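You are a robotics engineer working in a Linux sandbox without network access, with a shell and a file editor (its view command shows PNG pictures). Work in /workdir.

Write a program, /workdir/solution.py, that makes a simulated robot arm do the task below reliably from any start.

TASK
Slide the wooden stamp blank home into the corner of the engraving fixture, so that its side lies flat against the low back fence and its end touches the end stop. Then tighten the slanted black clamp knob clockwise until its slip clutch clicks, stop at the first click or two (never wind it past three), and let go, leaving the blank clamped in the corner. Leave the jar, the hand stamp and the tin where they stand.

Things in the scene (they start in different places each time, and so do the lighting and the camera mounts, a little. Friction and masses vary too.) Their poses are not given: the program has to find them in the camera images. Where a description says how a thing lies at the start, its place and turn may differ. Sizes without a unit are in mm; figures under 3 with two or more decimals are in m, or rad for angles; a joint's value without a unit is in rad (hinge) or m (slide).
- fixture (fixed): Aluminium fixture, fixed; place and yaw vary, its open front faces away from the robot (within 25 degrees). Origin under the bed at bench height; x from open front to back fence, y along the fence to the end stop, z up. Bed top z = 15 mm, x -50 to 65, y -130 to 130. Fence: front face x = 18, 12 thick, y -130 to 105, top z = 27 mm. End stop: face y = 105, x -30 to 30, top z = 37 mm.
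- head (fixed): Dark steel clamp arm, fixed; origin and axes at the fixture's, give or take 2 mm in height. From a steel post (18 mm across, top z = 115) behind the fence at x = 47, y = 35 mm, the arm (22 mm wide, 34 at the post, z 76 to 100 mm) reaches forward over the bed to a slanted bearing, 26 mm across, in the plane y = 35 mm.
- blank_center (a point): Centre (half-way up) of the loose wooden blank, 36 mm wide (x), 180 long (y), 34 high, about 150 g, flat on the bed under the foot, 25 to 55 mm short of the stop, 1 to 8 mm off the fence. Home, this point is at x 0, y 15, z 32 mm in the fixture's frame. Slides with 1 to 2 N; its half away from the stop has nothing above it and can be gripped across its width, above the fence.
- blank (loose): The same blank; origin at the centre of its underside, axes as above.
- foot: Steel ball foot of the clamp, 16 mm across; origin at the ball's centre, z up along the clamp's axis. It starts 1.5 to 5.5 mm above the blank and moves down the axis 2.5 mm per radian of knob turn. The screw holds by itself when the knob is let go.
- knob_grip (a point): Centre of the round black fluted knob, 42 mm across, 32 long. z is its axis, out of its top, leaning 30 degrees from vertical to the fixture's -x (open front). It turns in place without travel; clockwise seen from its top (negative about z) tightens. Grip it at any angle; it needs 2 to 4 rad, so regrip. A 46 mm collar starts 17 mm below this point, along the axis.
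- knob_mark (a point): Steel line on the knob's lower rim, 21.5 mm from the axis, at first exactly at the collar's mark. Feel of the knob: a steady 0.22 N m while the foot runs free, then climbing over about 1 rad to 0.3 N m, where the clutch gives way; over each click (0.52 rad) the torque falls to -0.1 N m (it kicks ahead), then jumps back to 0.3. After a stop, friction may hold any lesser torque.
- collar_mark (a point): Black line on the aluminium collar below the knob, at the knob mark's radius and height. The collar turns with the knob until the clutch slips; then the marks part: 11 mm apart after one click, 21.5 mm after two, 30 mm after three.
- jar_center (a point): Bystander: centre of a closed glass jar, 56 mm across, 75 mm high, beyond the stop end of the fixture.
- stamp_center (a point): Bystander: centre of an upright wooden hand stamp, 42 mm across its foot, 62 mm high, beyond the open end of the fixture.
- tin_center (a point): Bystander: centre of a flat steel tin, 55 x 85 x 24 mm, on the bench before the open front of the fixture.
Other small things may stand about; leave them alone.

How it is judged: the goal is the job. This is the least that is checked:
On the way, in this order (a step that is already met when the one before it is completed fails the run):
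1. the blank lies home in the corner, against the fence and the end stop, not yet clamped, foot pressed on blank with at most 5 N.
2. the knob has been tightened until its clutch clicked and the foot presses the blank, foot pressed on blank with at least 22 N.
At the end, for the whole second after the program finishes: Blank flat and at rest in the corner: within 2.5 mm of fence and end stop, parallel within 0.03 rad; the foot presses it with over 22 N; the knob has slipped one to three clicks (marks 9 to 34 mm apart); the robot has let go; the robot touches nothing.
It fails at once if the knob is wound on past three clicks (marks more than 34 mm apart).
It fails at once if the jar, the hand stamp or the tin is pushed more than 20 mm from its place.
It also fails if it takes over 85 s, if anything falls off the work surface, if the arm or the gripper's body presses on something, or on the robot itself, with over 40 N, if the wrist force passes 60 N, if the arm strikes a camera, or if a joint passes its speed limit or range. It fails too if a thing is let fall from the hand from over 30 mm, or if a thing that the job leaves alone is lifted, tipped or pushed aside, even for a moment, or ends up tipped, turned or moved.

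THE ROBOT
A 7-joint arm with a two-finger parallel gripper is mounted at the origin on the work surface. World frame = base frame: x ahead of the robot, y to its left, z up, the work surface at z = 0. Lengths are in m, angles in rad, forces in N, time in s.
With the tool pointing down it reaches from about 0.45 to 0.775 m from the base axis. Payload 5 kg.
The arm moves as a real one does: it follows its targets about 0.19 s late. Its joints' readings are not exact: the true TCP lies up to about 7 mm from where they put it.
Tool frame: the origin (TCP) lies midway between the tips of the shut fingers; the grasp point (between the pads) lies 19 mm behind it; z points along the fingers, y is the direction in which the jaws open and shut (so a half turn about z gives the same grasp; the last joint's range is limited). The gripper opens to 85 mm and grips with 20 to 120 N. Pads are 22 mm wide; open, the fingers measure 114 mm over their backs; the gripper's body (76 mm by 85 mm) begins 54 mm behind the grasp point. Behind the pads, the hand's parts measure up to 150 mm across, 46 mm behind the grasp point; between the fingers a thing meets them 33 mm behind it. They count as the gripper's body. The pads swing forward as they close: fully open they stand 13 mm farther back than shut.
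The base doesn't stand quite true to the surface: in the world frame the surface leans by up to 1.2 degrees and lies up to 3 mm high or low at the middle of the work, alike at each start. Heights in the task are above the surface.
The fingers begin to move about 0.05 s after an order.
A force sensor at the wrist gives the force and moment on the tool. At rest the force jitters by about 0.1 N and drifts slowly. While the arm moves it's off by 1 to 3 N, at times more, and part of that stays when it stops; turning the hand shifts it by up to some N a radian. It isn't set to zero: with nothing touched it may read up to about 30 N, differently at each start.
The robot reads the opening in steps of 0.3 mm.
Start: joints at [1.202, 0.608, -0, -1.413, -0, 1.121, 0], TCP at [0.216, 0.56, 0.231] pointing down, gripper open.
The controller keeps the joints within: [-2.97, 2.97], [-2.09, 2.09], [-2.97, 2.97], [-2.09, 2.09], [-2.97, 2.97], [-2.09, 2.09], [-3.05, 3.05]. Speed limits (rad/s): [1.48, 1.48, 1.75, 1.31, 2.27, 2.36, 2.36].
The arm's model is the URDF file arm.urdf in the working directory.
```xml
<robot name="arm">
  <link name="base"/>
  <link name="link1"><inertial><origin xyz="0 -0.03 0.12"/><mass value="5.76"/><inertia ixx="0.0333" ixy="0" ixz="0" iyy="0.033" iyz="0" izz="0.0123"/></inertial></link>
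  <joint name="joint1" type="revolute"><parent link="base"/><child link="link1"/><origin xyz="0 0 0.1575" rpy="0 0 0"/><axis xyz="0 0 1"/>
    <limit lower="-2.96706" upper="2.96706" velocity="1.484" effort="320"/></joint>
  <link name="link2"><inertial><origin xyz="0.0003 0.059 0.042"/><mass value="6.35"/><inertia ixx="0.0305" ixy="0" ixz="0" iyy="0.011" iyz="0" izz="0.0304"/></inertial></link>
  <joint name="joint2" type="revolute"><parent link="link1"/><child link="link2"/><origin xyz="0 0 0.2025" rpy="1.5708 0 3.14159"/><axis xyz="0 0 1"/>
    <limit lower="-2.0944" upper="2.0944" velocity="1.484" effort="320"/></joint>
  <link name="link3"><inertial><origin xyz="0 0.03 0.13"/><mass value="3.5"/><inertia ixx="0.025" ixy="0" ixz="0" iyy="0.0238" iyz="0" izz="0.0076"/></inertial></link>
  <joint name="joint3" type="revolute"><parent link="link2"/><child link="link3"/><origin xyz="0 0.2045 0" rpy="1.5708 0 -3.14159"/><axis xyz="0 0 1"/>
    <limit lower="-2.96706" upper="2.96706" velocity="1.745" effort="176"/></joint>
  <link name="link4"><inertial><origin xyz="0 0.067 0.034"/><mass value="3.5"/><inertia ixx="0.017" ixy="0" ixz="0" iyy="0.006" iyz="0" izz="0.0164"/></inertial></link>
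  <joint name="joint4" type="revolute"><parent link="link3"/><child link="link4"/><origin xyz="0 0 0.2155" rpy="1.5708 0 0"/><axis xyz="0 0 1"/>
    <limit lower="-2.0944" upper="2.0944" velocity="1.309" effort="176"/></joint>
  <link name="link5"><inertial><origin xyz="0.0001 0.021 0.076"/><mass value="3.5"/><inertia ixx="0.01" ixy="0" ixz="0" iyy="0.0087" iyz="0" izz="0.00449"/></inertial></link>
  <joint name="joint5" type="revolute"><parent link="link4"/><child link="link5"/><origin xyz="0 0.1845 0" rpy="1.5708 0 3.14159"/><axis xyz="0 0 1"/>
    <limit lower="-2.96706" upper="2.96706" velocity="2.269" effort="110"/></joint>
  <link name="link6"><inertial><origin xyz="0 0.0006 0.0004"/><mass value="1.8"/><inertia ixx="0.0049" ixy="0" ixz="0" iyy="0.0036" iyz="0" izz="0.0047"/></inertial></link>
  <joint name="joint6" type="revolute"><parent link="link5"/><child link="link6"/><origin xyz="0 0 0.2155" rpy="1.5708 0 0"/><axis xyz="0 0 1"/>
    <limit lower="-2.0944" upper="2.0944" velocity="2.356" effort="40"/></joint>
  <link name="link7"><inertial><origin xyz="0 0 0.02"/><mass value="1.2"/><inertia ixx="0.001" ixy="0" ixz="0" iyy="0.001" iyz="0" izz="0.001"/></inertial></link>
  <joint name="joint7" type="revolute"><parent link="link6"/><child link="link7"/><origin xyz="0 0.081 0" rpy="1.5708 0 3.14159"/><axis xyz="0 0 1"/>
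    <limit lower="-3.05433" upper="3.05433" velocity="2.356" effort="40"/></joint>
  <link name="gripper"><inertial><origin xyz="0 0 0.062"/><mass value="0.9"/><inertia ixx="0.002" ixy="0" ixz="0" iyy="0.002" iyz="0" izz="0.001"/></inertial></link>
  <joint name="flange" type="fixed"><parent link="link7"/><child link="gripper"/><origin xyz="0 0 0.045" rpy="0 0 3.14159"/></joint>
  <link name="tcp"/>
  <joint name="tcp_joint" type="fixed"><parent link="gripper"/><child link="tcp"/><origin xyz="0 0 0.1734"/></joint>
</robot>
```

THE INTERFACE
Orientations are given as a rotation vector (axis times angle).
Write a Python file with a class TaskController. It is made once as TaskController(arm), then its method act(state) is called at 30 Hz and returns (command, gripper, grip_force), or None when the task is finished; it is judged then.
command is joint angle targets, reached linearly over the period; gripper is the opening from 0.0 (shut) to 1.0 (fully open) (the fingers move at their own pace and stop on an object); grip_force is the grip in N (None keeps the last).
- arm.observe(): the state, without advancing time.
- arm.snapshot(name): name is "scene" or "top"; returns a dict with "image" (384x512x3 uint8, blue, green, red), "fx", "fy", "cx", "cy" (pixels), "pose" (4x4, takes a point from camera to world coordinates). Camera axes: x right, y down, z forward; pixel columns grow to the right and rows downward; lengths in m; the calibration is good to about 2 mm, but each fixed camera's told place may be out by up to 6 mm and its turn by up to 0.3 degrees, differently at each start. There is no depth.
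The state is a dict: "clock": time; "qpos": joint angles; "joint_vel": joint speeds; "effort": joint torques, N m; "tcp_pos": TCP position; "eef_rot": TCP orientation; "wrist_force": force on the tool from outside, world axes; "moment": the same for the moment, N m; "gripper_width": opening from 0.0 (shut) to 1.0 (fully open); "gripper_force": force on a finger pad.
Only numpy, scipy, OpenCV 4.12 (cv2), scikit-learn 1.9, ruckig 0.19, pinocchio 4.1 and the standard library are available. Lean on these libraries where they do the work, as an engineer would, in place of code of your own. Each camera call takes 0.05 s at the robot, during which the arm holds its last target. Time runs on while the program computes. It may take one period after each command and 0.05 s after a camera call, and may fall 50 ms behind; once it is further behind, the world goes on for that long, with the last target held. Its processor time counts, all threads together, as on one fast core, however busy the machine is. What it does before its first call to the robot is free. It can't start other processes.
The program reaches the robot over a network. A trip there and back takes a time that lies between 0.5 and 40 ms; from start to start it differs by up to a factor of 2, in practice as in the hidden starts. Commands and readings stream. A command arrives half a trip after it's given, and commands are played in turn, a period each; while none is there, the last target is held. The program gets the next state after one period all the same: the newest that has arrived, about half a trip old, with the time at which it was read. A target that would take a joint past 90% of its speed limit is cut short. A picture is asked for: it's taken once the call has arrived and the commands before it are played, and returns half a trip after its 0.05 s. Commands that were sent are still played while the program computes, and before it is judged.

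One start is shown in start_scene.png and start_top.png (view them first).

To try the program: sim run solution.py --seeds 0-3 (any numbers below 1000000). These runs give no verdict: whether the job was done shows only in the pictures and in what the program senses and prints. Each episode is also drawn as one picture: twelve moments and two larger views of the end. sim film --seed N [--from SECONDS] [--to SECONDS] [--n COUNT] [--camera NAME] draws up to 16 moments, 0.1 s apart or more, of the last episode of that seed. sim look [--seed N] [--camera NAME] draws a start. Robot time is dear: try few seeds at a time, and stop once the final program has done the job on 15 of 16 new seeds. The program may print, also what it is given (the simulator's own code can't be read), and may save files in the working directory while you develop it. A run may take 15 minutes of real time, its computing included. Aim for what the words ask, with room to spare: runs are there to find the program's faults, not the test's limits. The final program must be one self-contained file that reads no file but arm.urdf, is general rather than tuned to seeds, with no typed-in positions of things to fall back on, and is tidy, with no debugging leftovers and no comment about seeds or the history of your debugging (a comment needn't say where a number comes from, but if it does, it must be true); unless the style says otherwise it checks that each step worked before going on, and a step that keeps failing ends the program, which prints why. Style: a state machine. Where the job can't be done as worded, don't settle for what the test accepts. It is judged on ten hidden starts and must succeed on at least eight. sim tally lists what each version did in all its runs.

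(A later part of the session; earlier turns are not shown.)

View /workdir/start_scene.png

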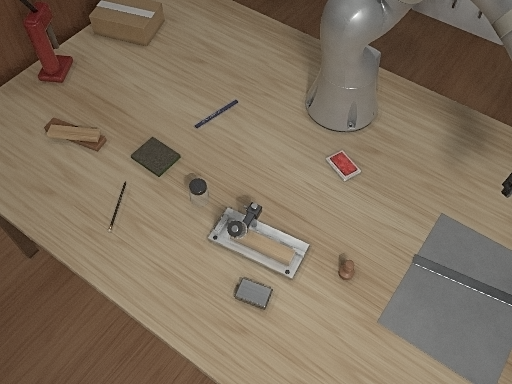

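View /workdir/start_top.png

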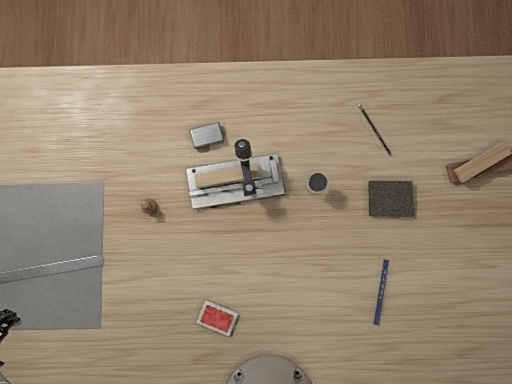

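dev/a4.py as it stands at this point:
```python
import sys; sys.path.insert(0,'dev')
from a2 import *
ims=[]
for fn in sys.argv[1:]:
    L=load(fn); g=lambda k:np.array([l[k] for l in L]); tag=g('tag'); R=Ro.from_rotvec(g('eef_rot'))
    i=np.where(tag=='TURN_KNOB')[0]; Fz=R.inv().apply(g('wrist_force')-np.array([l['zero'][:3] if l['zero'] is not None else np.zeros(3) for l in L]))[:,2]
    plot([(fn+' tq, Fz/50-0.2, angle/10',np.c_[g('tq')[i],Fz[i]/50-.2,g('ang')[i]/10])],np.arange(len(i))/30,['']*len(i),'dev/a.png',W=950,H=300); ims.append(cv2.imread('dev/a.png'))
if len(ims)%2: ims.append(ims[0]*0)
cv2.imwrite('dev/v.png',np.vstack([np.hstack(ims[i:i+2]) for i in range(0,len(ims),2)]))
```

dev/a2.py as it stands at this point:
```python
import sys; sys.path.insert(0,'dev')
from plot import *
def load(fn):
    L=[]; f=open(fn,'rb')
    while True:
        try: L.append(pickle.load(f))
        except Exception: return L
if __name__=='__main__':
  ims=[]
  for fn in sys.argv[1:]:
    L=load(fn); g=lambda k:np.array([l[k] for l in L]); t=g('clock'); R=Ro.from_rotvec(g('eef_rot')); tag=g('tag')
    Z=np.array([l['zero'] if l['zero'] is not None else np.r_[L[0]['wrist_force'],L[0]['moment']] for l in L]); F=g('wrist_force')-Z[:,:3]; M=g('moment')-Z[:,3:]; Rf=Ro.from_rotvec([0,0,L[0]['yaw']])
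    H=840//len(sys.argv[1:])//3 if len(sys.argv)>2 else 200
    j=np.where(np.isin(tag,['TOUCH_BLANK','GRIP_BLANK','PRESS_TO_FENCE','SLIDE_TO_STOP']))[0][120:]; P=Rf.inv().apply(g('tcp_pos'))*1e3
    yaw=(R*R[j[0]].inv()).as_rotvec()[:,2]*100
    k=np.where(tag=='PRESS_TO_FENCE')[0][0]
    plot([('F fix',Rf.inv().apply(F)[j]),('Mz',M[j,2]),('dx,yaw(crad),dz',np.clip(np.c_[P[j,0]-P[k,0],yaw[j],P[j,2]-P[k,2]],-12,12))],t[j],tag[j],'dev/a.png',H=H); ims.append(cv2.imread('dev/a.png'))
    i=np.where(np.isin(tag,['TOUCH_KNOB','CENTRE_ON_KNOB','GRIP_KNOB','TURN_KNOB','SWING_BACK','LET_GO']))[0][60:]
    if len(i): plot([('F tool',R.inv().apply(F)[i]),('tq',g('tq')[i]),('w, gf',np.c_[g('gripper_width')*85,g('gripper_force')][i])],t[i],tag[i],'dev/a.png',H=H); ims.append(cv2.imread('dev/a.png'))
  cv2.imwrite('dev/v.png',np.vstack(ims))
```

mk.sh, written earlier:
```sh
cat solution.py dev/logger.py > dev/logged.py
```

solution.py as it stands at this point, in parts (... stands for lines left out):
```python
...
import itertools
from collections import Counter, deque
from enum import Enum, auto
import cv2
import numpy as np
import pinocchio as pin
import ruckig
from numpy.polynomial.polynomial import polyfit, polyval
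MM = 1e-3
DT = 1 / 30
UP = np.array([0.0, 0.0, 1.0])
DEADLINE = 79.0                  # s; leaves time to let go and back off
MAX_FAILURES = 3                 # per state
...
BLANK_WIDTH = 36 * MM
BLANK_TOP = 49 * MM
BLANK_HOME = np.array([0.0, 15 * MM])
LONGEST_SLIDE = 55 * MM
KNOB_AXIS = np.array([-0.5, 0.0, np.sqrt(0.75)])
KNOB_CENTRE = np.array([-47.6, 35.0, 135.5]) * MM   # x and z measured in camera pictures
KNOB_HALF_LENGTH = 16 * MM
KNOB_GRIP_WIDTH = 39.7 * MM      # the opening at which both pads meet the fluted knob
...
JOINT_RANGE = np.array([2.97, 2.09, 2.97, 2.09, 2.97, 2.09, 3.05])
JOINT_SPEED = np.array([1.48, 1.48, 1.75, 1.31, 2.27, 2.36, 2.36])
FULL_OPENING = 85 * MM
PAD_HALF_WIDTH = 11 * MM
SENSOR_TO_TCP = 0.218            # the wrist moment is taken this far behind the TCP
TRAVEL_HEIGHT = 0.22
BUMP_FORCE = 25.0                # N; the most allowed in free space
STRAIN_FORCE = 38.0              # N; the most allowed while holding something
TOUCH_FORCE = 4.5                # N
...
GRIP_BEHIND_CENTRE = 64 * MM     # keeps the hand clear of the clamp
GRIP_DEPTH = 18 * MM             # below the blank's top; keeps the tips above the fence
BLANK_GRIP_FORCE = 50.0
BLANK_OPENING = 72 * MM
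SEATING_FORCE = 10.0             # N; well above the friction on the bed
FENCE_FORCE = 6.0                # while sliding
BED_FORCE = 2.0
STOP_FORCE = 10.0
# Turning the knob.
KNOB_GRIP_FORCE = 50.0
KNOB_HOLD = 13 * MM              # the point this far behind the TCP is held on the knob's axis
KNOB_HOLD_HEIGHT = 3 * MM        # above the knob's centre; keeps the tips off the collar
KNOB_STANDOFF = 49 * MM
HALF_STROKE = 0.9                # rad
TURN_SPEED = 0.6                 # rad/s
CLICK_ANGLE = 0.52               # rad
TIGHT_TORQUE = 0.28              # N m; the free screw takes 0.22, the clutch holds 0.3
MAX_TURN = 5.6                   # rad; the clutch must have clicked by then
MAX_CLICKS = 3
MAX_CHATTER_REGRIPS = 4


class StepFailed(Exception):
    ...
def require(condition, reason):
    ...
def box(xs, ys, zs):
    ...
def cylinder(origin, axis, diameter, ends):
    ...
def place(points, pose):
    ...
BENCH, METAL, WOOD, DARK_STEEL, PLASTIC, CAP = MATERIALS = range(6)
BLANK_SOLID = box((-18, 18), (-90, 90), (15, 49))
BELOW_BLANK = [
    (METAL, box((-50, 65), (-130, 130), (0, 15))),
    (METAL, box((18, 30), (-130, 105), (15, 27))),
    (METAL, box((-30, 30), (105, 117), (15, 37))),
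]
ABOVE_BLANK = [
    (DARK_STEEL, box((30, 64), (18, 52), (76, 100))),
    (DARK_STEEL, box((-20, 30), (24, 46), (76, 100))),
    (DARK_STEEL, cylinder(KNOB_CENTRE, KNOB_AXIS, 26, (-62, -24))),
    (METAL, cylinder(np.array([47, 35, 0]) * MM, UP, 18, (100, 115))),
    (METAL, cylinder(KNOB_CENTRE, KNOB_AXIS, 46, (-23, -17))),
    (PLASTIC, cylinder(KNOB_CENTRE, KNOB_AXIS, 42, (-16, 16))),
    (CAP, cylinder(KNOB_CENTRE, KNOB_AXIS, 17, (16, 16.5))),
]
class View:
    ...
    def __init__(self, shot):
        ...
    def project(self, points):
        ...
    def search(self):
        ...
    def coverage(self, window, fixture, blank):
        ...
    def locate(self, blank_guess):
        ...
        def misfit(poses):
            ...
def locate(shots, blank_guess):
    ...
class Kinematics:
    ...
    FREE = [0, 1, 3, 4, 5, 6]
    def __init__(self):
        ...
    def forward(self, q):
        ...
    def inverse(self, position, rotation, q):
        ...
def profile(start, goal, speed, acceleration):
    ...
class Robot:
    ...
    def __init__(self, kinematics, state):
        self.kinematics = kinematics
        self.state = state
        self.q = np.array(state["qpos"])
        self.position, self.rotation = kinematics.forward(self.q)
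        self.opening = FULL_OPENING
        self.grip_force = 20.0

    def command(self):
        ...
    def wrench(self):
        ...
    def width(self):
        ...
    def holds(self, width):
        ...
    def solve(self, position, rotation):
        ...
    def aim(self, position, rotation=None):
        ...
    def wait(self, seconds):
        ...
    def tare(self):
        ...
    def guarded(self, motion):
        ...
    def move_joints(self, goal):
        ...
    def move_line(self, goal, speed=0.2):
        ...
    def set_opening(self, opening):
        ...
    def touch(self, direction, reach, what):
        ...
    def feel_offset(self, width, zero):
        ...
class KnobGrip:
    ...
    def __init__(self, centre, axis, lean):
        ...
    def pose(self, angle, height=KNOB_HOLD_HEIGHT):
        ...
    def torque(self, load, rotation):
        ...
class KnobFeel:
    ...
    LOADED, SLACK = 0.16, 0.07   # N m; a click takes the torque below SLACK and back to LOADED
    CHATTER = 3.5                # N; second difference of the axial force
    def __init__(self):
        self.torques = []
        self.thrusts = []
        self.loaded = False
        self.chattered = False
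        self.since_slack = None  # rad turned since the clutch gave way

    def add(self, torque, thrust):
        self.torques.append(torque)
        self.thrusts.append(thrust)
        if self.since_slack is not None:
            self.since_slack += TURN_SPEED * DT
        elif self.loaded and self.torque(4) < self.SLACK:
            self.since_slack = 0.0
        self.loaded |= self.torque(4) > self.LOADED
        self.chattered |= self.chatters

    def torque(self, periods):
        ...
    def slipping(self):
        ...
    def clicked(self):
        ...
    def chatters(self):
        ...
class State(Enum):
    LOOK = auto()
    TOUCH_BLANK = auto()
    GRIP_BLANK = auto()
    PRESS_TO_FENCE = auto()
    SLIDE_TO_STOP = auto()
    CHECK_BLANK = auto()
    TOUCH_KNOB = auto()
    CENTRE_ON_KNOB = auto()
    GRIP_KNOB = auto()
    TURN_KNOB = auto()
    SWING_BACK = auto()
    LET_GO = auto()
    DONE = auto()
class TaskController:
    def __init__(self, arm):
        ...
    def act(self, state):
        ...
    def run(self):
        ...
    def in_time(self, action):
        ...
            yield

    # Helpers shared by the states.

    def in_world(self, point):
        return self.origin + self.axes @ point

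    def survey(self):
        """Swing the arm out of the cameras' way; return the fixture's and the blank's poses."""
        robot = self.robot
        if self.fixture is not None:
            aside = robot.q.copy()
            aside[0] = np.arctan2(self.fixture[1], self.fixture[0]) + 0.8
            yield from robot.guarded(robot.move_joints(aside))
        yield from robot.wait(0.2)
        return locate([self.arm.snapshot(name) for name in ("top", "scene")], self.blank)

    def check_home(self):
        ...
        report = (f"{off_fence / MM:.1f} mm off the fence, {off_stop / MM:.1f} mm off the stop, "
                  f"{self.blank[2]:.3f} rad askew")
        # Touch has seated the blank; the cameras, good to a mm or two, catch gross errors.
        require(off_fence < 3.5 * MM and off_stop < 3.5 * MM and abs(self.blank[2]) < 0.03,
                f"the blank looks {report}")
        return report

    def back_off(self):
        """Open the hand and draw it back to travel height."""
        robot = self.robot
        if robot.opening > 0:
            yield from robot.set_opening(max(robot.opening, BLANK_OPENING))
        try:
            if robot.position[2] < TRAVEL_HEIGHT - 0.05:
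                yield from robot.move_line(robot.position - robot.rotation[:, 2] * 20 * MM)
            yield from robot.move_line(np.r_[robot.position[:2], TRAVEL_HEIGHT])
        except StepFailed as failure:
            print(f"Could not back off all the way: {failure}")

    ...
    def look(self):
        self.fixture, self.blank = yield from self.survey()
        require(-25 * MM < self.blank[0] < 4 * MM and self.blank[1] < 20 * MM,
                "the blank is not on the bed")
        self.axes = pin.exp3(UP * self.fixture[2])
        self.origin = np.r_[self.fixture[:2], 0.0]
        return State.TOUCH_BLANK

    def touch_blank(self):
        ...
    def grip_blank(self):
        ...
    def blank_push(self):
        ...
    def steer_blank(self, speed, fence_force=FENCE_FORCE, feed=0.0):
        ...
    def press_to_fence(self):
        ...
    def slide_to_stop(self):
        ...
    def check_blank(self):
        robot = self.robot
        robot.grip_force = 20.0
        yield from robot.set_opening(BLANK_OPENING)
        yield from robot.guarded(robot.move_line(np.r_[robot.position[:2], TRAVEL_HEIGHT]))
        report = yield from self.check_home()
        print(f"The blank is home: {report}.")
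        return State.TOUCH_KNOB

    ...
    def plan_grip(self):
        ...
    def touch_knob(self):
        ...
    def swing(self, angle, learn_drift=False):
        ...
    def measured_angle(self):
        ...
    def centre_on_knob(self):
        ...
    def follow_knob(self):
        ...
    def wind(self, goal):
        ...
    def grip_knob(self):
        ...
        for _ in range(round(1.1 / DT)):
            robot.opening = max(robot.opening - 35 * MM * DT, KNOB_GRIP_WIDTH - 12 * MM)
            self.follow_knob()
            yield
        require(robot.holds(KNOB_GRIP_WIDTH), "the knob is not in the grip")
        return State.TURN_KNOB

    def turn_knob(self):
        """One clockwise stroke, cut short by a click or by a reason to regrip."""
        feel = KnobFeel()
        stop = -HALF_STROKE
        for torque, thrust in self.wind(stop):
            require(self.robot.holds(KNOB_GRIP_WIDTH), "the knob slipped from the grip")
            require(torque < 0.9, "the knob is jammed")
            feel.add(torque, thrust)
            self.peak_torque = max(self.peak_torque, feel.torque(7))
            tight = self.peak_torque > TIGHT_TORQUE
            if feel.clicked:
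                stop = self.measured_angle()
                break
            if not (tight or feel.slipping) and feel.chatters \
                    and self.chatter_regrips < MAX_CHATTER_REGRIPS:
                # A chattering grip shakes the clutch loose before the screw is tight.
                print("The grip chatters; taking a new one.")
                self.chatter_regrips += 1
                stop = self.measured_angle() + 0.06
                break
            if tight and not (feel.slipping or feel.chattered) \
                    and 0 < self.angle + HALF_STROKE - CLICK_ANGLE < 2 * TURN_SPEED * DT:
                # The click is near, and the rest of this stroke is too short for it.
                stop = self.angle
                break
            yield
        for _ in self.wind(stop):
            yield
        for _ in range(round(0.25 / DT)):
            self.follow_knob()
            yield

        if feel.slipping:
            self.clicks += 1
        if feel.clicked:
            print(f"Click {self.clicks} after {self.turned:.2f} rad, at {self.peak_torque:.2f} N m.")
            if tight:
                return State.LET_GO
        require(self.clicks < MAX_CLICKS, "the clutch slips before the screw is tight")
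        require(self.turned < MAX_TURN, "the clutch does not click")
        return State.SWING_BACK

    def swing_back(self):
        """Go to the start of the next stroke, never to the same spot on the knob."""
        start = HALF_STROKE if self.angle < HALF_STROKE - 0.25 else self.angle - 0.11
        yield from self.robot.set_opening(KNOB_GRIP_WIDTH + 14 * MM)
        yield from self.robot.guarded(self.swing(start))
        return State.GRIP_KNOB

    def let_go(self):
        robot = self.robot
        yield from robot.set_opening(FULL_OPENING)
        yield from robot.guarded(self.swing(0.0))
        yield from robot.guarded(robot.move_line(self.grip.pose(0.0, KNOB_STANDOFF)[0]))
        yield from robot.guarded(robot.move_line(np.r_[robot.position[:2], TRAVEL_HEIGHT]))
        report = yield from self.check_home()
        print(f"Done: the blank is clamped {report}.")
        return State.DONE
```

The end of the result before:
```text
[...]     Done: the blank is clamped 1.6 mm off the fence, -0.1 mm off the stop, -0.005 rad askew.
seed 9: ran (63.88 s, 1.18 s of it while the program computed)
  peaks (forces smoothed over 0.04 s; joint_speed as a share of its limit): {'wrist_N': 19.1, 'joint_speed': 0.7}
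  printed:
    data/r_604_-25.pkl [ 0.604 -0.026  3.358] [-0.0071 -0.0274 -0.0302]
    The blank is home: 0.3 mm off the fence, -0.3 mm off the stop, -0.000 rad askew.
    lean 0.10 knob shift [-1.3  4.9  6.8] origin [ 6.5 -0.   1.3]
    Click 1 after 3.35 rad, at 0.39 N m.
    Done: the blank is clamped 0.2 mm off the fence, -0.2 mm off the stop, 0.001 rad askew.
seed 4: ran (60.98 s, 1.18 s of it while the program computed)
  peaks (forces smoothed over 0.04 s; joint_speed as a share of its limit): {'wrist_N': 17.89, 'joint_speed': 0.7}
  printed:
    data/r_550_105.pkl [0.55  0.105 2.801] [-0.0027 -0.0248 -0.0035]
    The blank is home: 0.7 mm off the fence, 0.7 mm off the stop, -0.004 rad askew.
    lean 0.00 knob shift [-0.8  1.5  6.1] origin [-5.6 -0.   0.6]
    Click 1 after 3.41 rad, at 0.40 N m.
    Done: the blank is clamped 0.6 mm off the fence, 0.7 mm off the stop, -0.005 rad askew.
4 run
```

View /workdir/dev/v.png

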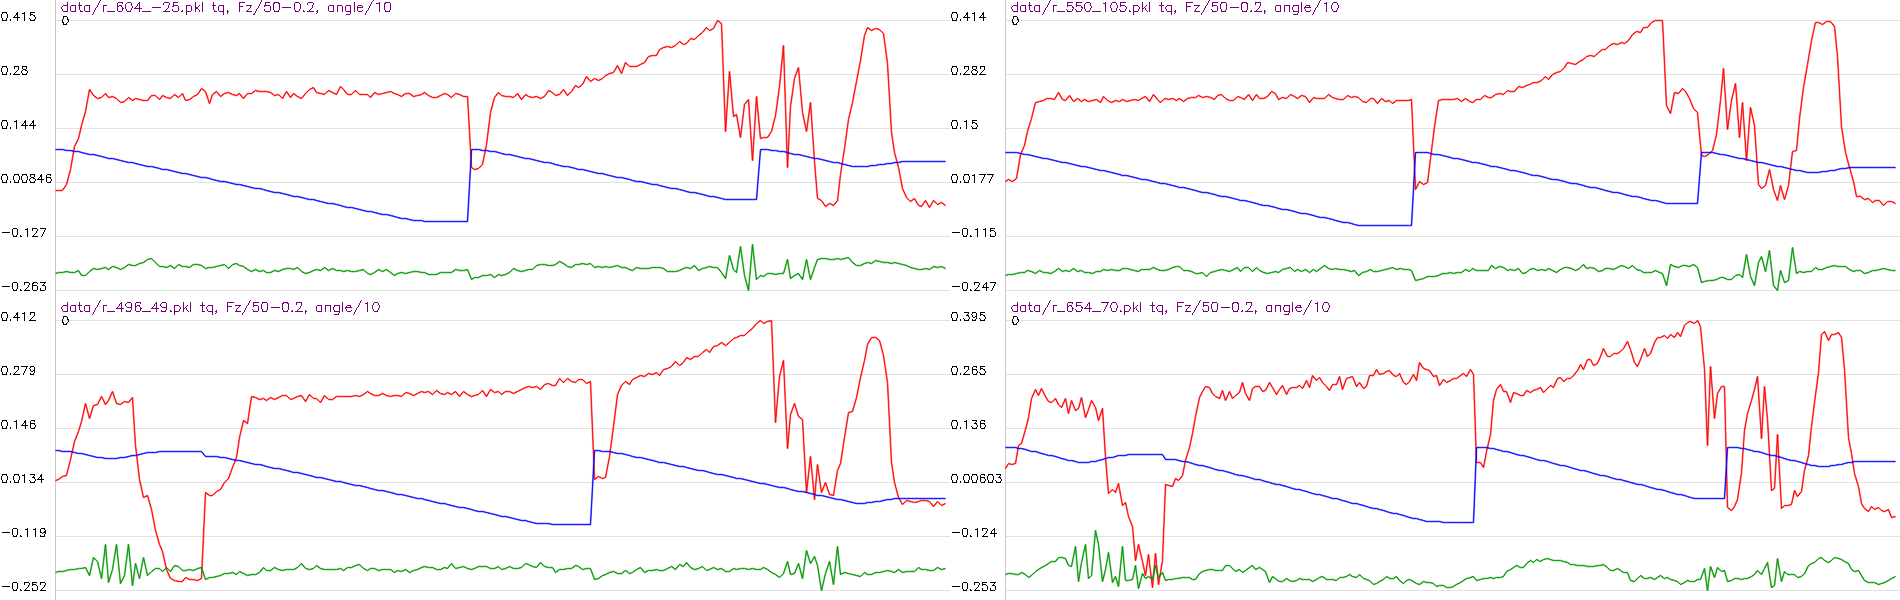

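```bash
cd /workdir; python3 - <<'E'
s=open('solution.py').read()
def rep(a,b):
    global s
    assert s.count(a)==1,a
    s=s.replace(a,b)
def between(a,b,new):
    global s
    i=s.index(a); j=s.index(b,i); s=s[:i]+new+s[j:]
rep('CLICK_ANGLE = 0.52               # rad\n','LAST_STROKE = 1.35               # rad; enough to go from a tight screw through a whole click\n')
rep('        self.chattered = False\n','')
rep('        self.chattered |= self.chatters\n','')
between('    def turn_knob','    def swing_back','''    @property
    def tight(self):
        return self.peak_torque > TIGHT_TORQUE

    def stroke(self, feel):
        """Turn clockwise until a click or a reason to regrip; return the angle to rest at."""
        for torque, thrust in self.wind(-HALF_STROKE):
            require(self.robot.holds(KNOB_GRIP_WIDTH), "the knob slipped from the grip")
            require(torque < 0.9, "the knob is jammed")
            feel.add(torque, thrust)
            was_tight = self.tight
            self.peak_torque = max(self.peak_torque, feel.torque(7))
            if feel.clicked:
                return self.measured_angle() - 0.05
            if self.tight and not was_tight and self.angle + HALF_STROKE < LAST_STROKE:
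                return self.angle
            # A chattering grip shakes the clutch loose before the screw is tight.
            too_early = feel.chatters and not (self.tight or feel.slipping)
            if too_early and self.chatter_regrips < MAX_CHATTER_REGRIPS:
                print("The grip chatters; taking a new one.")
                self.chatter_regrips += 1
                return self.measured_angle() + 0.05
            yield
        return self.angle

    def turn_knob(self):
        feel = KnobFeel()
        rest = yield from self.stroke(feel)
        for _ in self.wind(rest):
            yield
        for _ in range(round(0.25 / DT)):
            self.follow_knob()
            yield
        if feel.slipping:
            self.clicks += 1
            print(f"Click {self.clicks} after {self.turned:.2f} rad, at {self.peak_torque:.2f} N m.")
        if feel.clicked and self.tight:
            return State.LET_GO
        require(self.clicks < MAX_CLICKS, "the clutch slips before the screw is tight")
        require(self.turned < MAX_TURN, "the clutch does not click")
        return State.SWING_BACK

''')
open('solution.py','w').write(s)
E
sh dev/mk.sh; sim run dev/logged.py --seeds 20-25 | grep -v drawn;python3 dev/a4.py $(ls -t data/r_* | head -6)
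```

View /workdir/dev/v.png

```text
seed 20: ran (56.07 s, 0.92 s of it while the program computed)
  peaks (forces smoothed over 0.04 s; joint_speed as a share of its limit): {'wrist_N': 18.94, 'joint_speed': 0.69}
  printed:
    data/r_507_-65.pkl [ 0.508 -0.066  3.151] [-0.0031 -0.0277 -0.0157]
    The blank is home: 0.3 mm off the fence, -0.3 mm off the stop, -0.002 rad askew.
    lean 0.00 knob shift [-1.8 -1.7  4.8] origin [ 2.3 -0.   0.4]
    Click 1 after 2.22 rad, at 0.35 N m.
    Done: the blank is clamped 0.5 mm off the fence, 0.8 mm off the stop, -0.002 rad askew.
seed 21: ran (59.16 s, 1.22 s of it while the program computed)
  peaks (forces smoothed over 0.04 s; joint_speed as a share of its limit): {'wrist_N': 17.52, 'joint_speed': 0.69}
  printed:
    data/r_611_39.pkl [0.611 0.04  2.808] [-0.0015 -0.0212 -0.0039]
    The blank is home: 0.7 mm off the fence, -0.3 mm off the stop, -0.005 rad askew.
    lean 0.10 knob shift [-0.2  6.6  4.6] origin [1.7 0.  1.7]
    The grip chatters; taking a new one.
    Click 1 after 2.90 rad, at 0.41 N m.
    Done: the blank is clamped 0.3 mm off the fence, -0.3 mm off the stop, 0.001 rad askew.
seed 22: ran (61.48 s, 1.0 s of it while the program computed)
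  peaks (forces smoothed over 0.04 s; joint_speed as a share of its limit): {'wrist_N': 18.27, 'joint_speed': 0.69}
  printed:
    data/r_599_-50.pkl [ 0.6   -0.051  3.261] [-0.009  -0.024  -0.0288]
    The blank is home: 2.0 mm off the fence, 0.4 mm off the stop, -0.011 rad askew.
    lean 0.15 knob shift [-0.8  3.7  6.6] origin [-2.  -0.   1.5]
    Click 1 after 3.30 rad, at 0.34 N m.
    Done: the blank is clamped 1.8 mm off the fence, 0.5 mm off the stop, -0.013 rad askew.
seed 23: ran (55.23 s, 0.96 s of it while the program computed)
  peaks (forces smoothed over 0.04 s; joint_speed as a share of its limit): {'wrist_N': 16.9, 'joint_speed': 0.69}
  printed:
    data/r_616_-42.pkl [ 0.617 -0.043  2.829] [-0.0039 -0.0277 -0.0073]
    The blank is home: 0.3 mm off the fence, 0.8 mm off the stop, 0.003 rad askew.
    lean 0.15 knob shift [-0.4  1.8  3.7] origin [-1.3  0.   2.1]
    Click 1 after 2.56 rad, at 0.36 N m.
    Done: the blank is clamped 0.5 mm off the fence, 1.0 mm off the stop, 0.001 rad askew.
seed 24: ran (58.78 s, 0.9 s of it while the program computed)
  peaks (forces smoothed over 0.04 s; joint_speed as a share of its limit): {'wrist_N': 18.21, 'joint_speed': 0.7}
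  printed:
    data/r_572_-118.pkl [ 0.572 -0.119  3.141] [-0.0027 -0.0158 -0.0112]
    The blank is home: -0.6 mm off the fence, 0.4 mm off the stop, -0.005 rad askew.
    lean 0.05 knob shift [-1.3  5.9  6.9] origin [0.2 0.  1.5]
    Click 1 after 3.23 rad, at 0.31 N m.
    Done: the blank is clamped -0.1 mm off the fence, -0.8 mm off the stop, 0.000 rad askew.
seed 25: ran (61.56 s, 0.85 s of it while the program computed)
  peaks (forces smoothed over 0.04 s; joint_speed as a share of its limit): {'wrist_N': 18.99, 'joint_speed': 0.7}
  printed:
    data/r_528_-195.pkl [ 0.529 -0.195  3.034] [-0.0075 -0.0372 -0.0007]
    The blank is home: 0.7 mm off the fence, 3.0 mm off the stop, -0.004 rad askew.
    lean 0.00 knob shift [-1.1  1.   7.5] origin [-2.3  0.   1.3]
    Click 1 after 3.66 rad, at 0.40 N m.
    LET_GO failed: the cameras disagree on where the fixture is
    Giving up in LET_GO: the cameras disagree on where the fixture is
6 run
```

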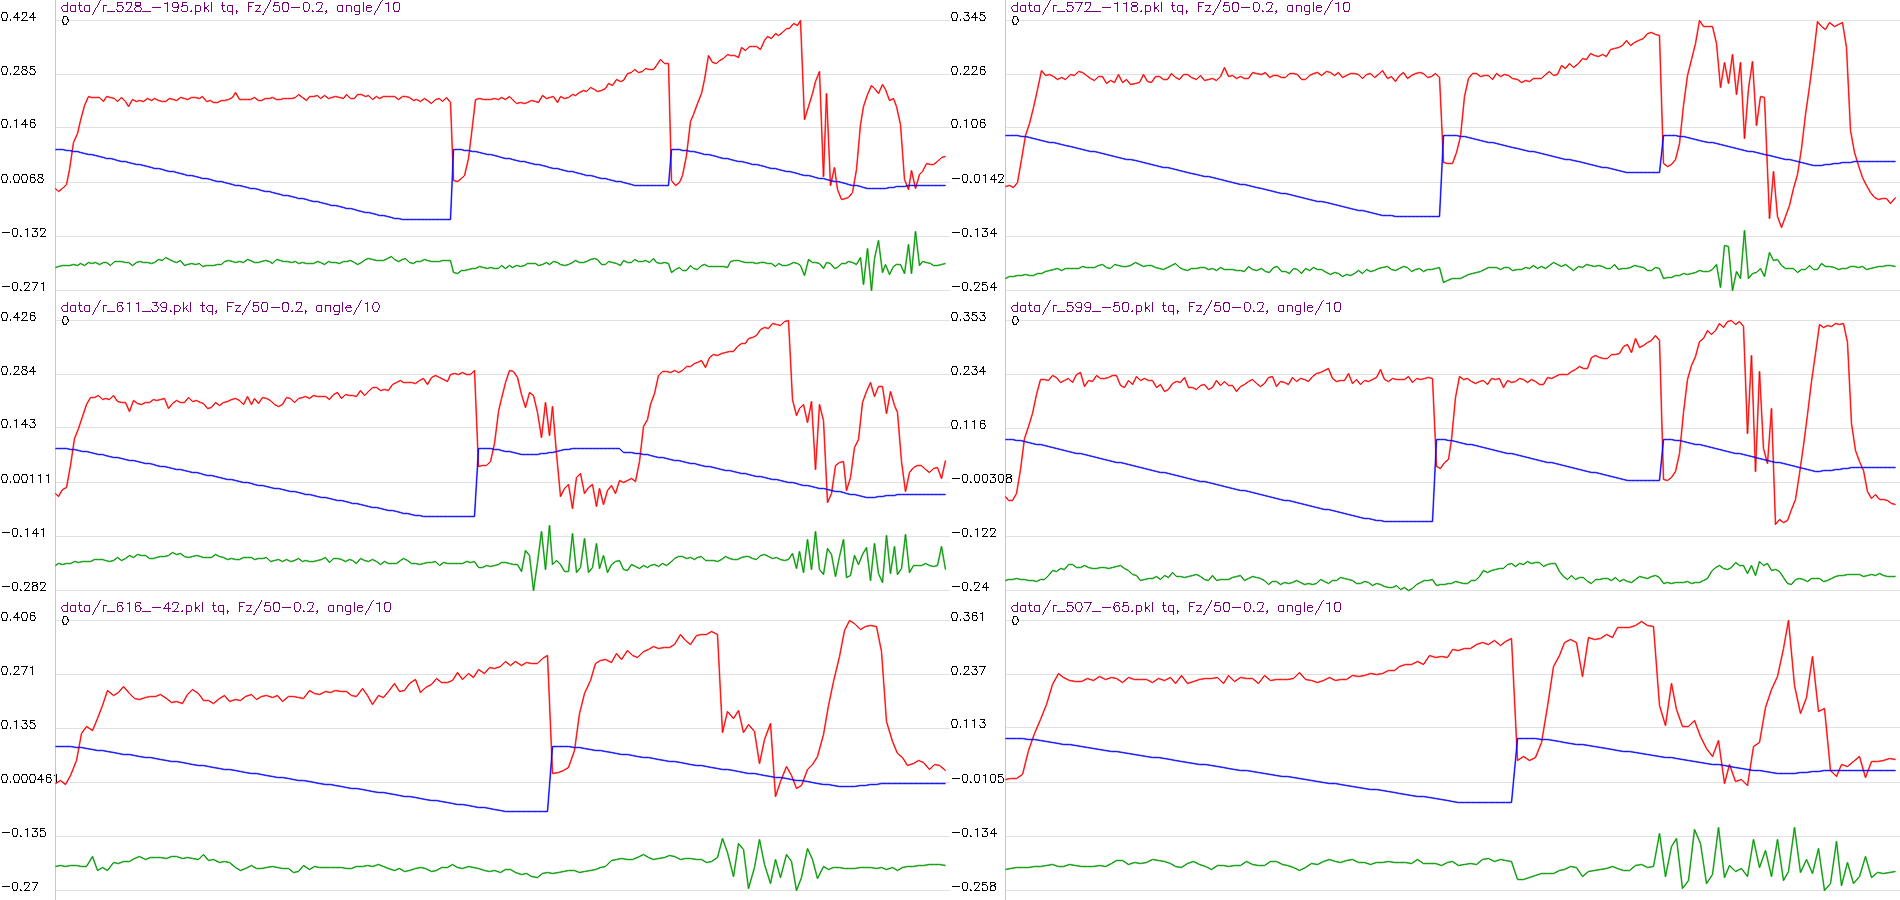

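```bash
cd /workdir; cat > dev/a5.py <<'E'
import sys; sys.path[:0]=['dev','.']
from a2 import *
from solution import *
np.set_printoptions(precision=1,suppress=True)
tiles=[]
for fn in sys.argv[1:]:
    L=load(fn); sh=[x for l in L for x in l['shots']]; row=[]
    for k,s in enumerate(sh[2:6]):
        v=View(s)
        try: p=v.locate(np.r_[BLANK_HOME,0])
        except StepFailed: pass
        print(fn,k,p[3:]*1e3)
        if k>=2:
            c=v.project(np.array([[p[0],p[1],.04]]))[0].astype(int)-[65,40]
            row.append(cv2.resize(s['image'][c[1]:c[1]+80,c[0]:c[0]+130],None,fx=7,fy=7,interpolation=cv2.INTER_CUBIC))
    tiles.append(np.hstack(row))
cv2.imwrite('dev/w.png',np.vstack(tiles))
E
python3 dev/a5.py data/r_599_-50.pkl data/r_496_49.pkl; python3 dev/a2.py data/r_599_-50.pkl; ls -t pics | head -7
```

View /workdir/dev/w.png

View /workdir/dev/v.png

```text
data/r_599_-50.pkl 0 [-0.7 15.1 -5.4]
data/r_599_-50.pkl 1 [ -3.3  14.1 -16.5]
data/r_599_-50.pkl 2 [-0.5 14.9 -8.9]
data/r_599_-50.pkl 3 [ -3.   14.  -16.5]
data/r_496_49.pkl 0 [ 0.3 14.9 -5.4]
data/r_496_49.pkl 1 [-2.3 15.7 -8.2]
data/r_496_49.pkl 2 [ 0.3 15.  -0.4]
data/r_496_49.pkl 3 [ -3.6  15.3 -10. ]
film_39_25.png
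film_39_24.png
film_39_23.png
film_39_22.png
film_39_21.png
film_39_20.png
film_33_9.png
```

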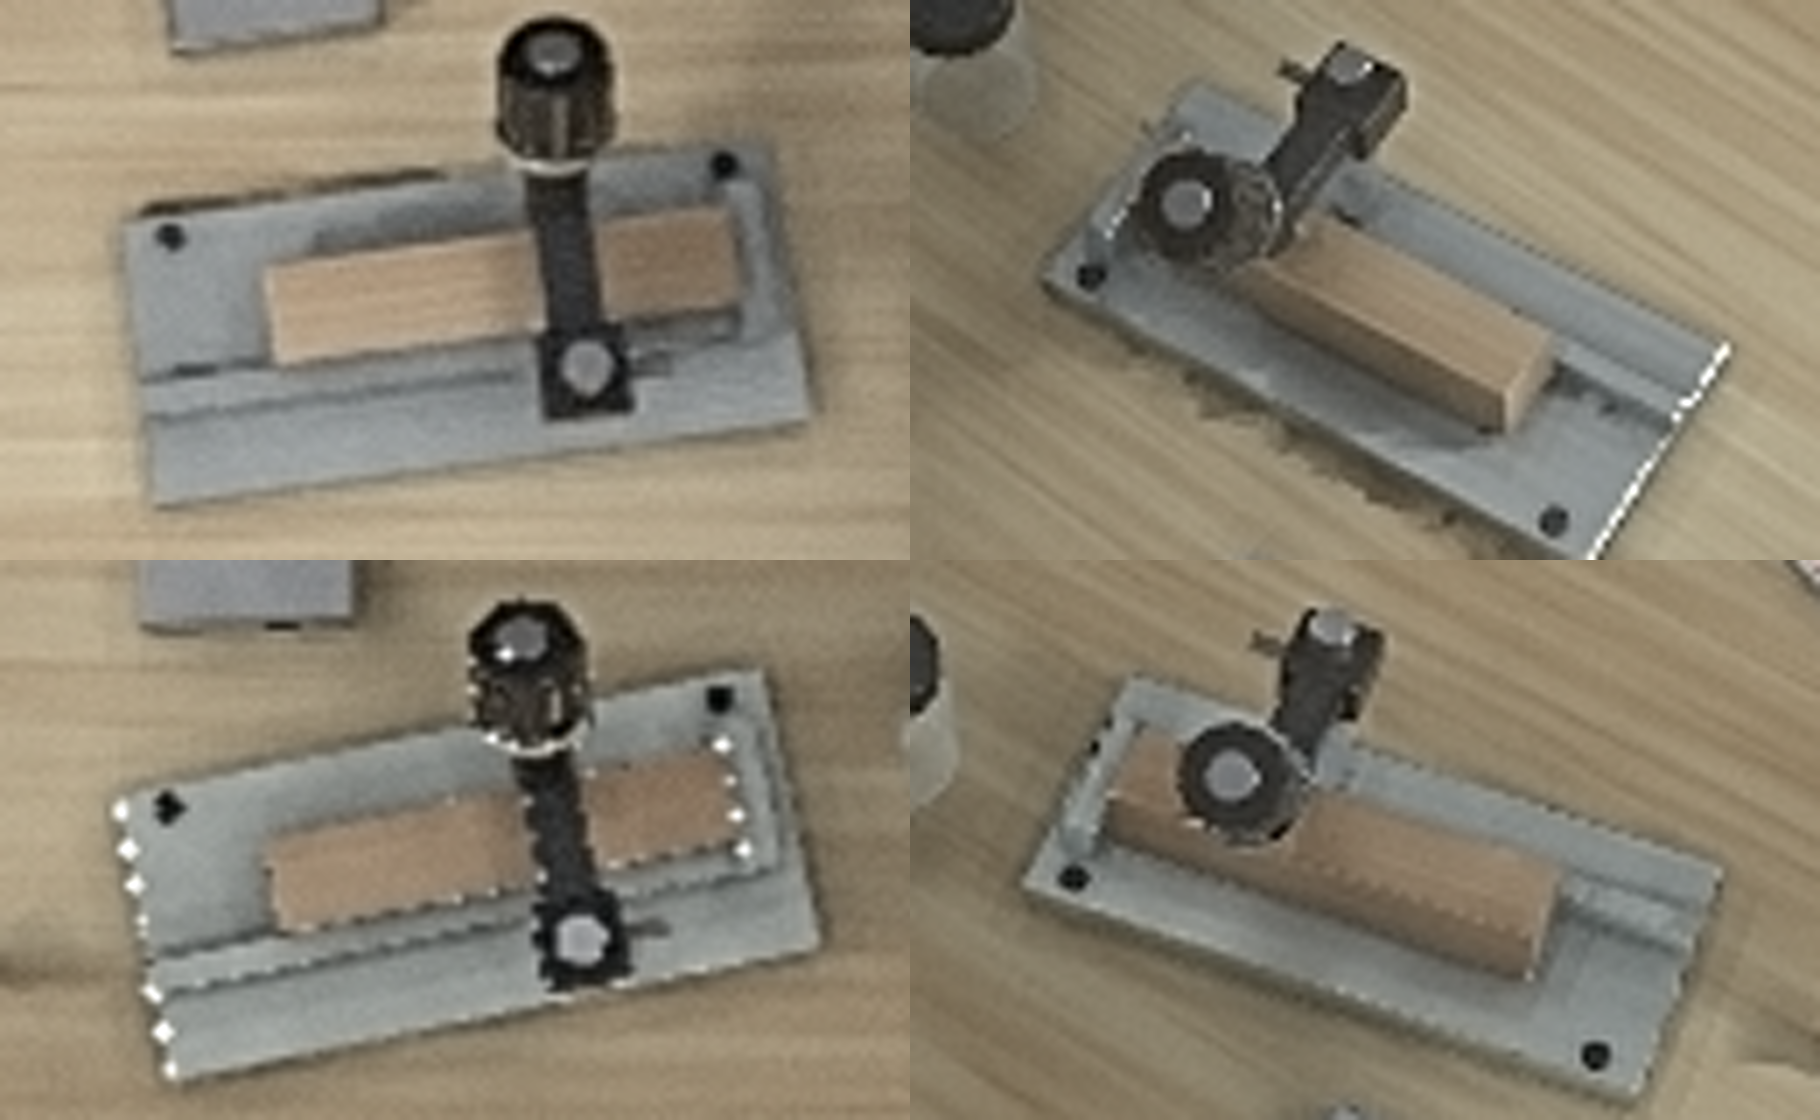

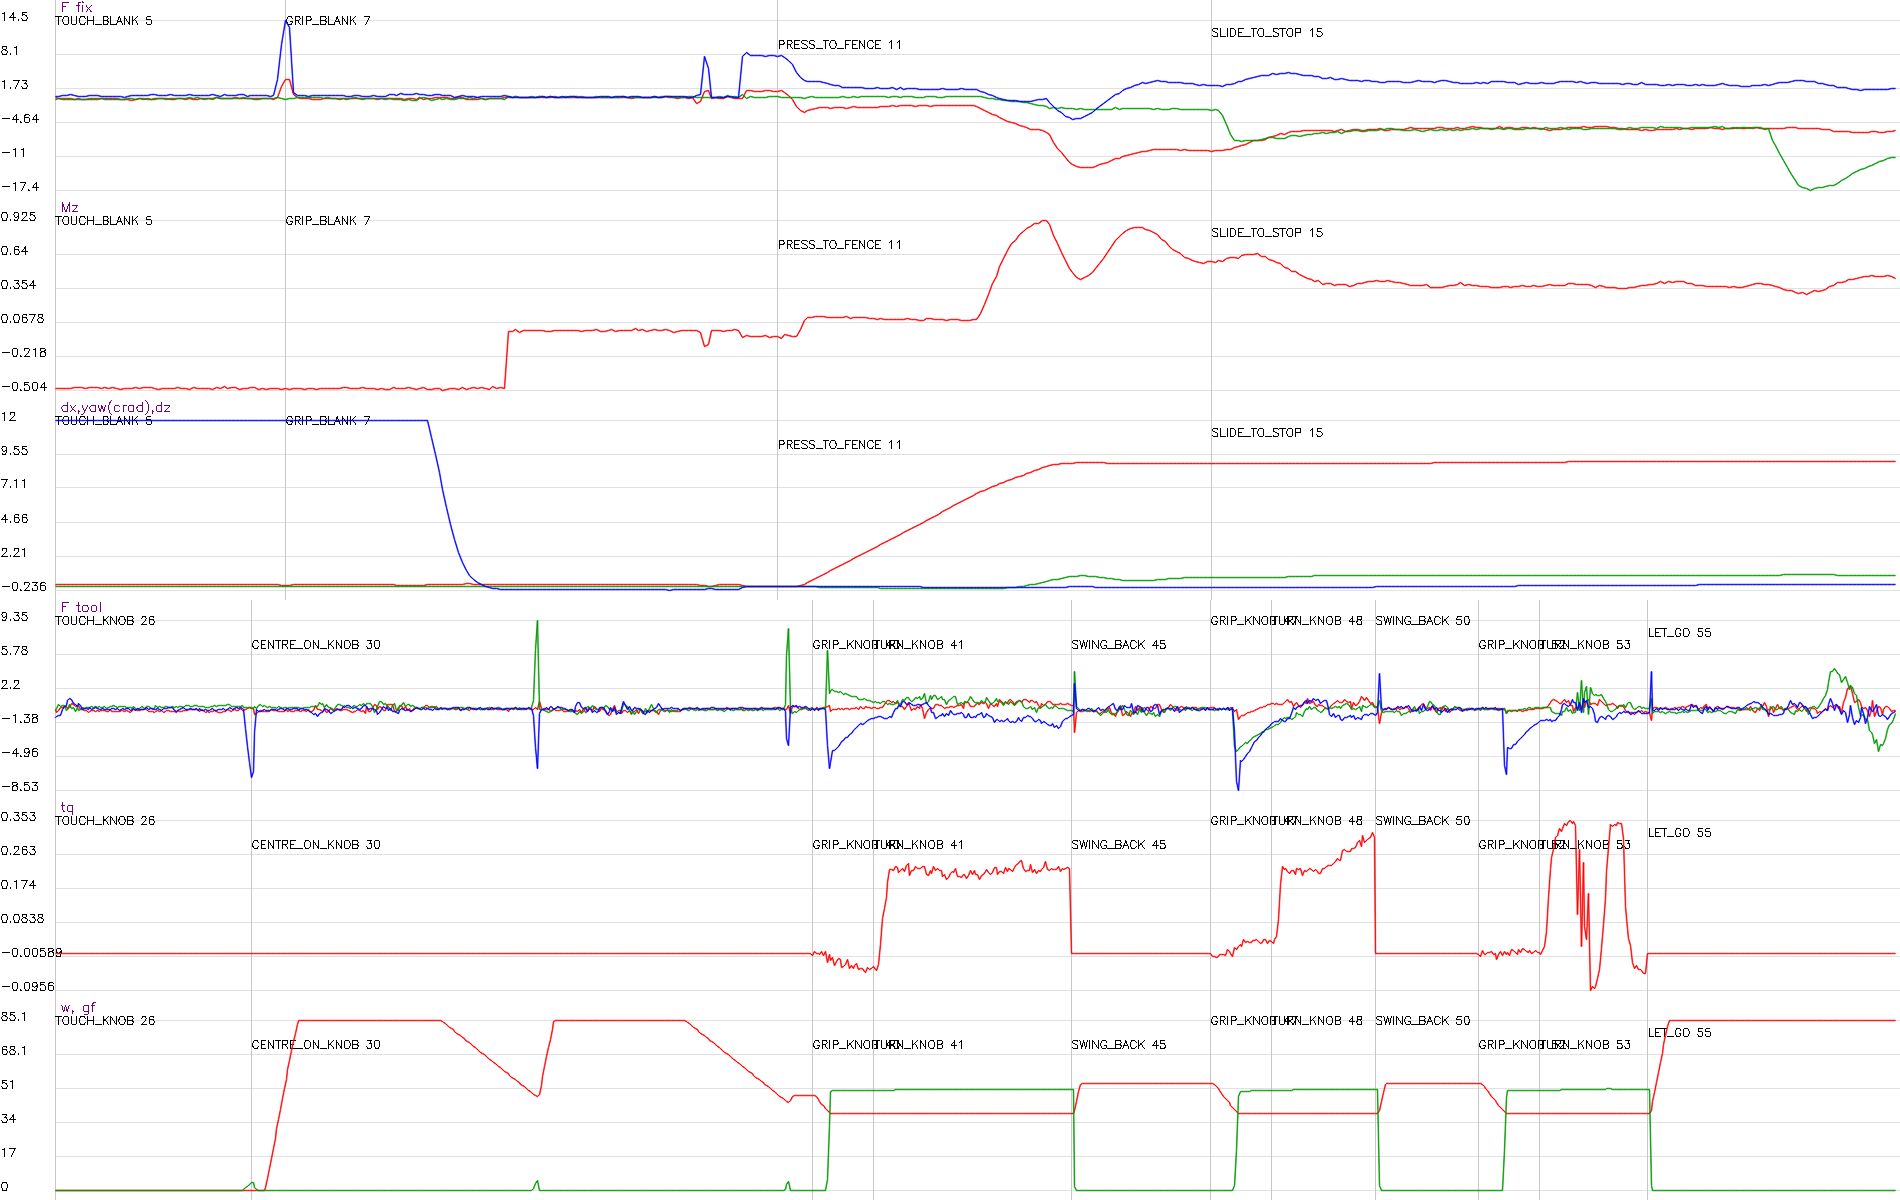

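```bash
cd /workdir; python3 - <<'E'
s=open('solution.py').read()
def rep(a,b):
    global s
    assert s.count(a)==1,a
    s=s.replace(a,b)
def between(a,b,new):
    global s
    i=s.index(a); j=s.index(b,i); s=s[:i]+new+s[j:]
between('    def survey','    def back_off','''    def clear_view(self):
        """Swing the arm back to the side where it started, out of the cameras' way."""
        robot = self.robot
        yield from robot.guarded(robot.move_joints(np.r_[robot.start_bearing, robot.q[1:]]))
        yield from robot.wait(0.2)

    def check_home(self):
        """Look down on the blank; fail unless it lies in the corner."""
        yield from self.clear_view()
        self.blank = View(self.arm.snapshot("top")).locate(np.r_[BLANK_HOME, 0.0])[3:]
        off_fence, off_stop = BLANK_HOME - self.blank[:2]
        report = (f"{off_fence / MM:.1f} mm off the fence, {off_stop / MM:.1f} mm off the stop, "
                  f"{self.blank[2]:.3f} rad askew")
        require(max(off_fence, off_stop) < 2.5 * MM and abs(self.blank[2]) < 0.03,
                f"the blank looks {report}")
        return report

''')
rep('''        self.fixture, self.blank = yield from self.survey()
''','''        yield from self.clear_view()
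        shots = [self.arm.snapshot(name) for name in ("top", "scene")]
        self.fixture, self.blank = locate(shots, self.blank)
''')
rep('''        self.position, self.rotation = kinematics.forward(self.q)
        self.opening''','''        self.start_bearing = self.q[0]
        self.position, self.rotation = kinematics.forward(self.q)
        self.opening''')
rep('''        report = yield from self.check_home()
        print(f"Done: the blank is clamped {report}.")
''','''        report = "but there is no time left to look at it"
        if robot.state["clock"] < DEADLINE:
            report = yield from self.check_home()
        print(f"Done: the blank is clamped, {report}.")
''')
open('solution.py','w').write(s)
E
python3 dev/a5.py $(ls data/r_*) | awk '$2==0||$2==2'
cat > dev/reach.py <<'E'
import sys; sys.path.insert(0,'.')
from solution import *
c=TaskController(None); K=c.kinematics
for x in (.42,.46,.55,.62,.66,.69):
  out=[]
  for y in (-.22,0,.2):
    for yaw in (-.44,0,.44):
        c.axes=pin.exp3(UP*(np.pi+yaw)); c.origin=np.array([x,y,0])
        try:
            g,q=c.plan_grip(); p,R=g.pose(0,KNOB_STANDOFF); ok=K.inverse(np.r_[p[:2],TRAVEL_HEIGHT],R,q) is not None
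            qs=[K.inverse(*g.pose(a),q) for (a,) in profile(-.9,.9,1.4,3.)]
            r='%.2f%s v%.1f'%(g.lean,'' if ok else '!',(abs(np.diff(qs,axis=0))/DT/JOINT_SPEED).max())
        except StepFailed: r='none'
        q0=np.array([1.202,.608,0,-1.413,0,1.121,0]); j=c.axes[:,0]
        b=all(any(K.inverse(c.in_world(np.array([0,yy,z])),np.column_stack([np.cross(UP,s*j),s*j,-UP]),q0) is not None for s in(1,-1)) for yy in(-.104,-.049) for z in(.03,.22))
        out.append(r+('' if b else ' B'))
  print(x,' | '.join(out))
E
python3 dev/reach.py
cat > dev/fault.py <<'E'

_B3=TaskController
class TaskController(_B3):
    hit=set()
    def slide_to_stop(s):
        for i,_ in enumerate(super().slide_to_stop()):
            if i==45 and 'a' not in s.hit: s.hit.add('a'); raise StepFailed('injected')
            yield
        return State.CHECK_BLANK
    def centre_on_knob(s):
        for i,_ in enumerate(super().centre_on_knob()):
            if i==60 and 'b' not in s.hit: s.hit.add('b'); raise StepFailed('injected')
            yield
        return State.GRIP_KNOB
E
cat solution.py dev/fault.py > dev/f.py; sim run dev/f.py --seeds 20
```

```text
data/r_496_49.pkl 0 [ 0.3 14.9 -5.4]
data/r_496_49.pkl 2 [ 0.3 15.  -0.4]
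data/r_498_12.pkl 0 [ 0.7 15.1 -4.5]
data/r_498_12.pkl 2 [ 1.  15.5 -5.7]
data/r_507_-65.pkl 0 [ 1.  16.7  0.2]
data/r_507_-65.pkl 2 [ 1.  15.7  2. ]
data/r_511_10.pkl 0 [ 0.6 15.  -1.5]
data/r_511_10.pkl 2 [ 0.7 15.2 -1.9]
data/r_528_-195.pkl 0 [ 1.5 15.2  4.2]
data/r_528_-195.pkl 2 [ 1.3 15.3 -3.6]
data/r_539_23.pkl 0 [ 2.  15.1 -2.7]
data/r_539_23.pkl 2 [ 2.4 15.2 -1.9]
data/r_550_105.pkl 0 [ 0.3 15.7 -9.1]
data/r_550_105.pkl 2 [ 0.5 15.7 -6.8]
data/r_572_-118.pkl 0 [ 1.9 15.3 -9.8]
data/r_572_-118.pkl 2 [ 1.7 15.7  2.7]
data/r_599_-50.pkl 0 [-0.7 15.1 -5.4]
data/r_599_-50.pkl 2 [-0.5 14.9 -8.9]
data/r_604_-25.pkl 0 [ 2.2 15.6  0.7]
data/r_604_-25.pkl 2 [ 2.3 15.5  4.1]
data/r_611_39.pkl 0 [ 0.5 16.7 -8.8]
data/r_611_39.pkl 2 [ 0.6 16.8 -3.4]
data/r_616_-42.pkl 0 [ 0.8 15.4 -1.7]
data/r_616_-42.pkl 2 [ 0.7 15.4 -4.9]
data/r_654_70.pkl 0 [  1.1  15.2 -17.2]
data/r_654_70.pkl 2 [ 1.3 15.  -7.3]
0.42 0.00 v0.6 | 0.00 v0.6 | 0.00 v0.6 B | 0.00 v0.6 | 0.00 v0.6 | 0.00 v0.6 B | 0.00 v0.6 | 0.00 v0.6 | 0.00 v0.6
0.46 0.00 v0.6 | 0.00 v0.6 | 0.00 v0.6 | 0.00 v0.6 | 0.00 v0.6 | 0.00 v0.6 | 0.00 v0.6 | 0.00 v0.6 | 0.00 v0.6
0.55 0.10 v0.6 | 0.10 v0.6 | 0.00 v0.6 | 0.00 v0.6 | 0.00 v0.6 | 0.00 v0.6 | 0.00 v0.6 | 0.00 v0.6 | 0.05 v0.6
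0.62 0.35 v0.7 | 0.40 v0.7 | 0.25 v0.6 | 0.10 v0.6 | 0.20 v0.6 | 0.20 v0.6 | 0.05 v0.6 | 0.25 v0.6 | 0.35 v0.7
0.66 none | none | 0.50 v0.8 | 0.25 v0.6 | 0.40 v0.7 | 0.40 v0.7 | 0.25 v0.6 | 0.50 v0.7 | none
0.69 none | none | none | 0.45 v0.7 | none | none | 0.45 v0.7 | none | none
seed 20: ran (80.33 s, 0.6 s of it while the program computed)
  peaks (forces smoothed over 0.04 s; joint_speed as a share of its limit): {'wrist_N': 19.99, 'joint_speed': 0.7}
  printed:
    SLIDE_TO_STOP failed: injected
    The blank is home: -1.2 mm off the fence, -1.7 mm off the stop, -0.001 rad askew.
    CENTRE_ON_KNOB failed: injected
    Click 1 after 2.50 rad, at 0.42 N m.
    Done: the blank is clamped, but there is no time left to look at it.
seed 20 drawn, picture: /workdir/pics/film_40_20.png
1 run
```

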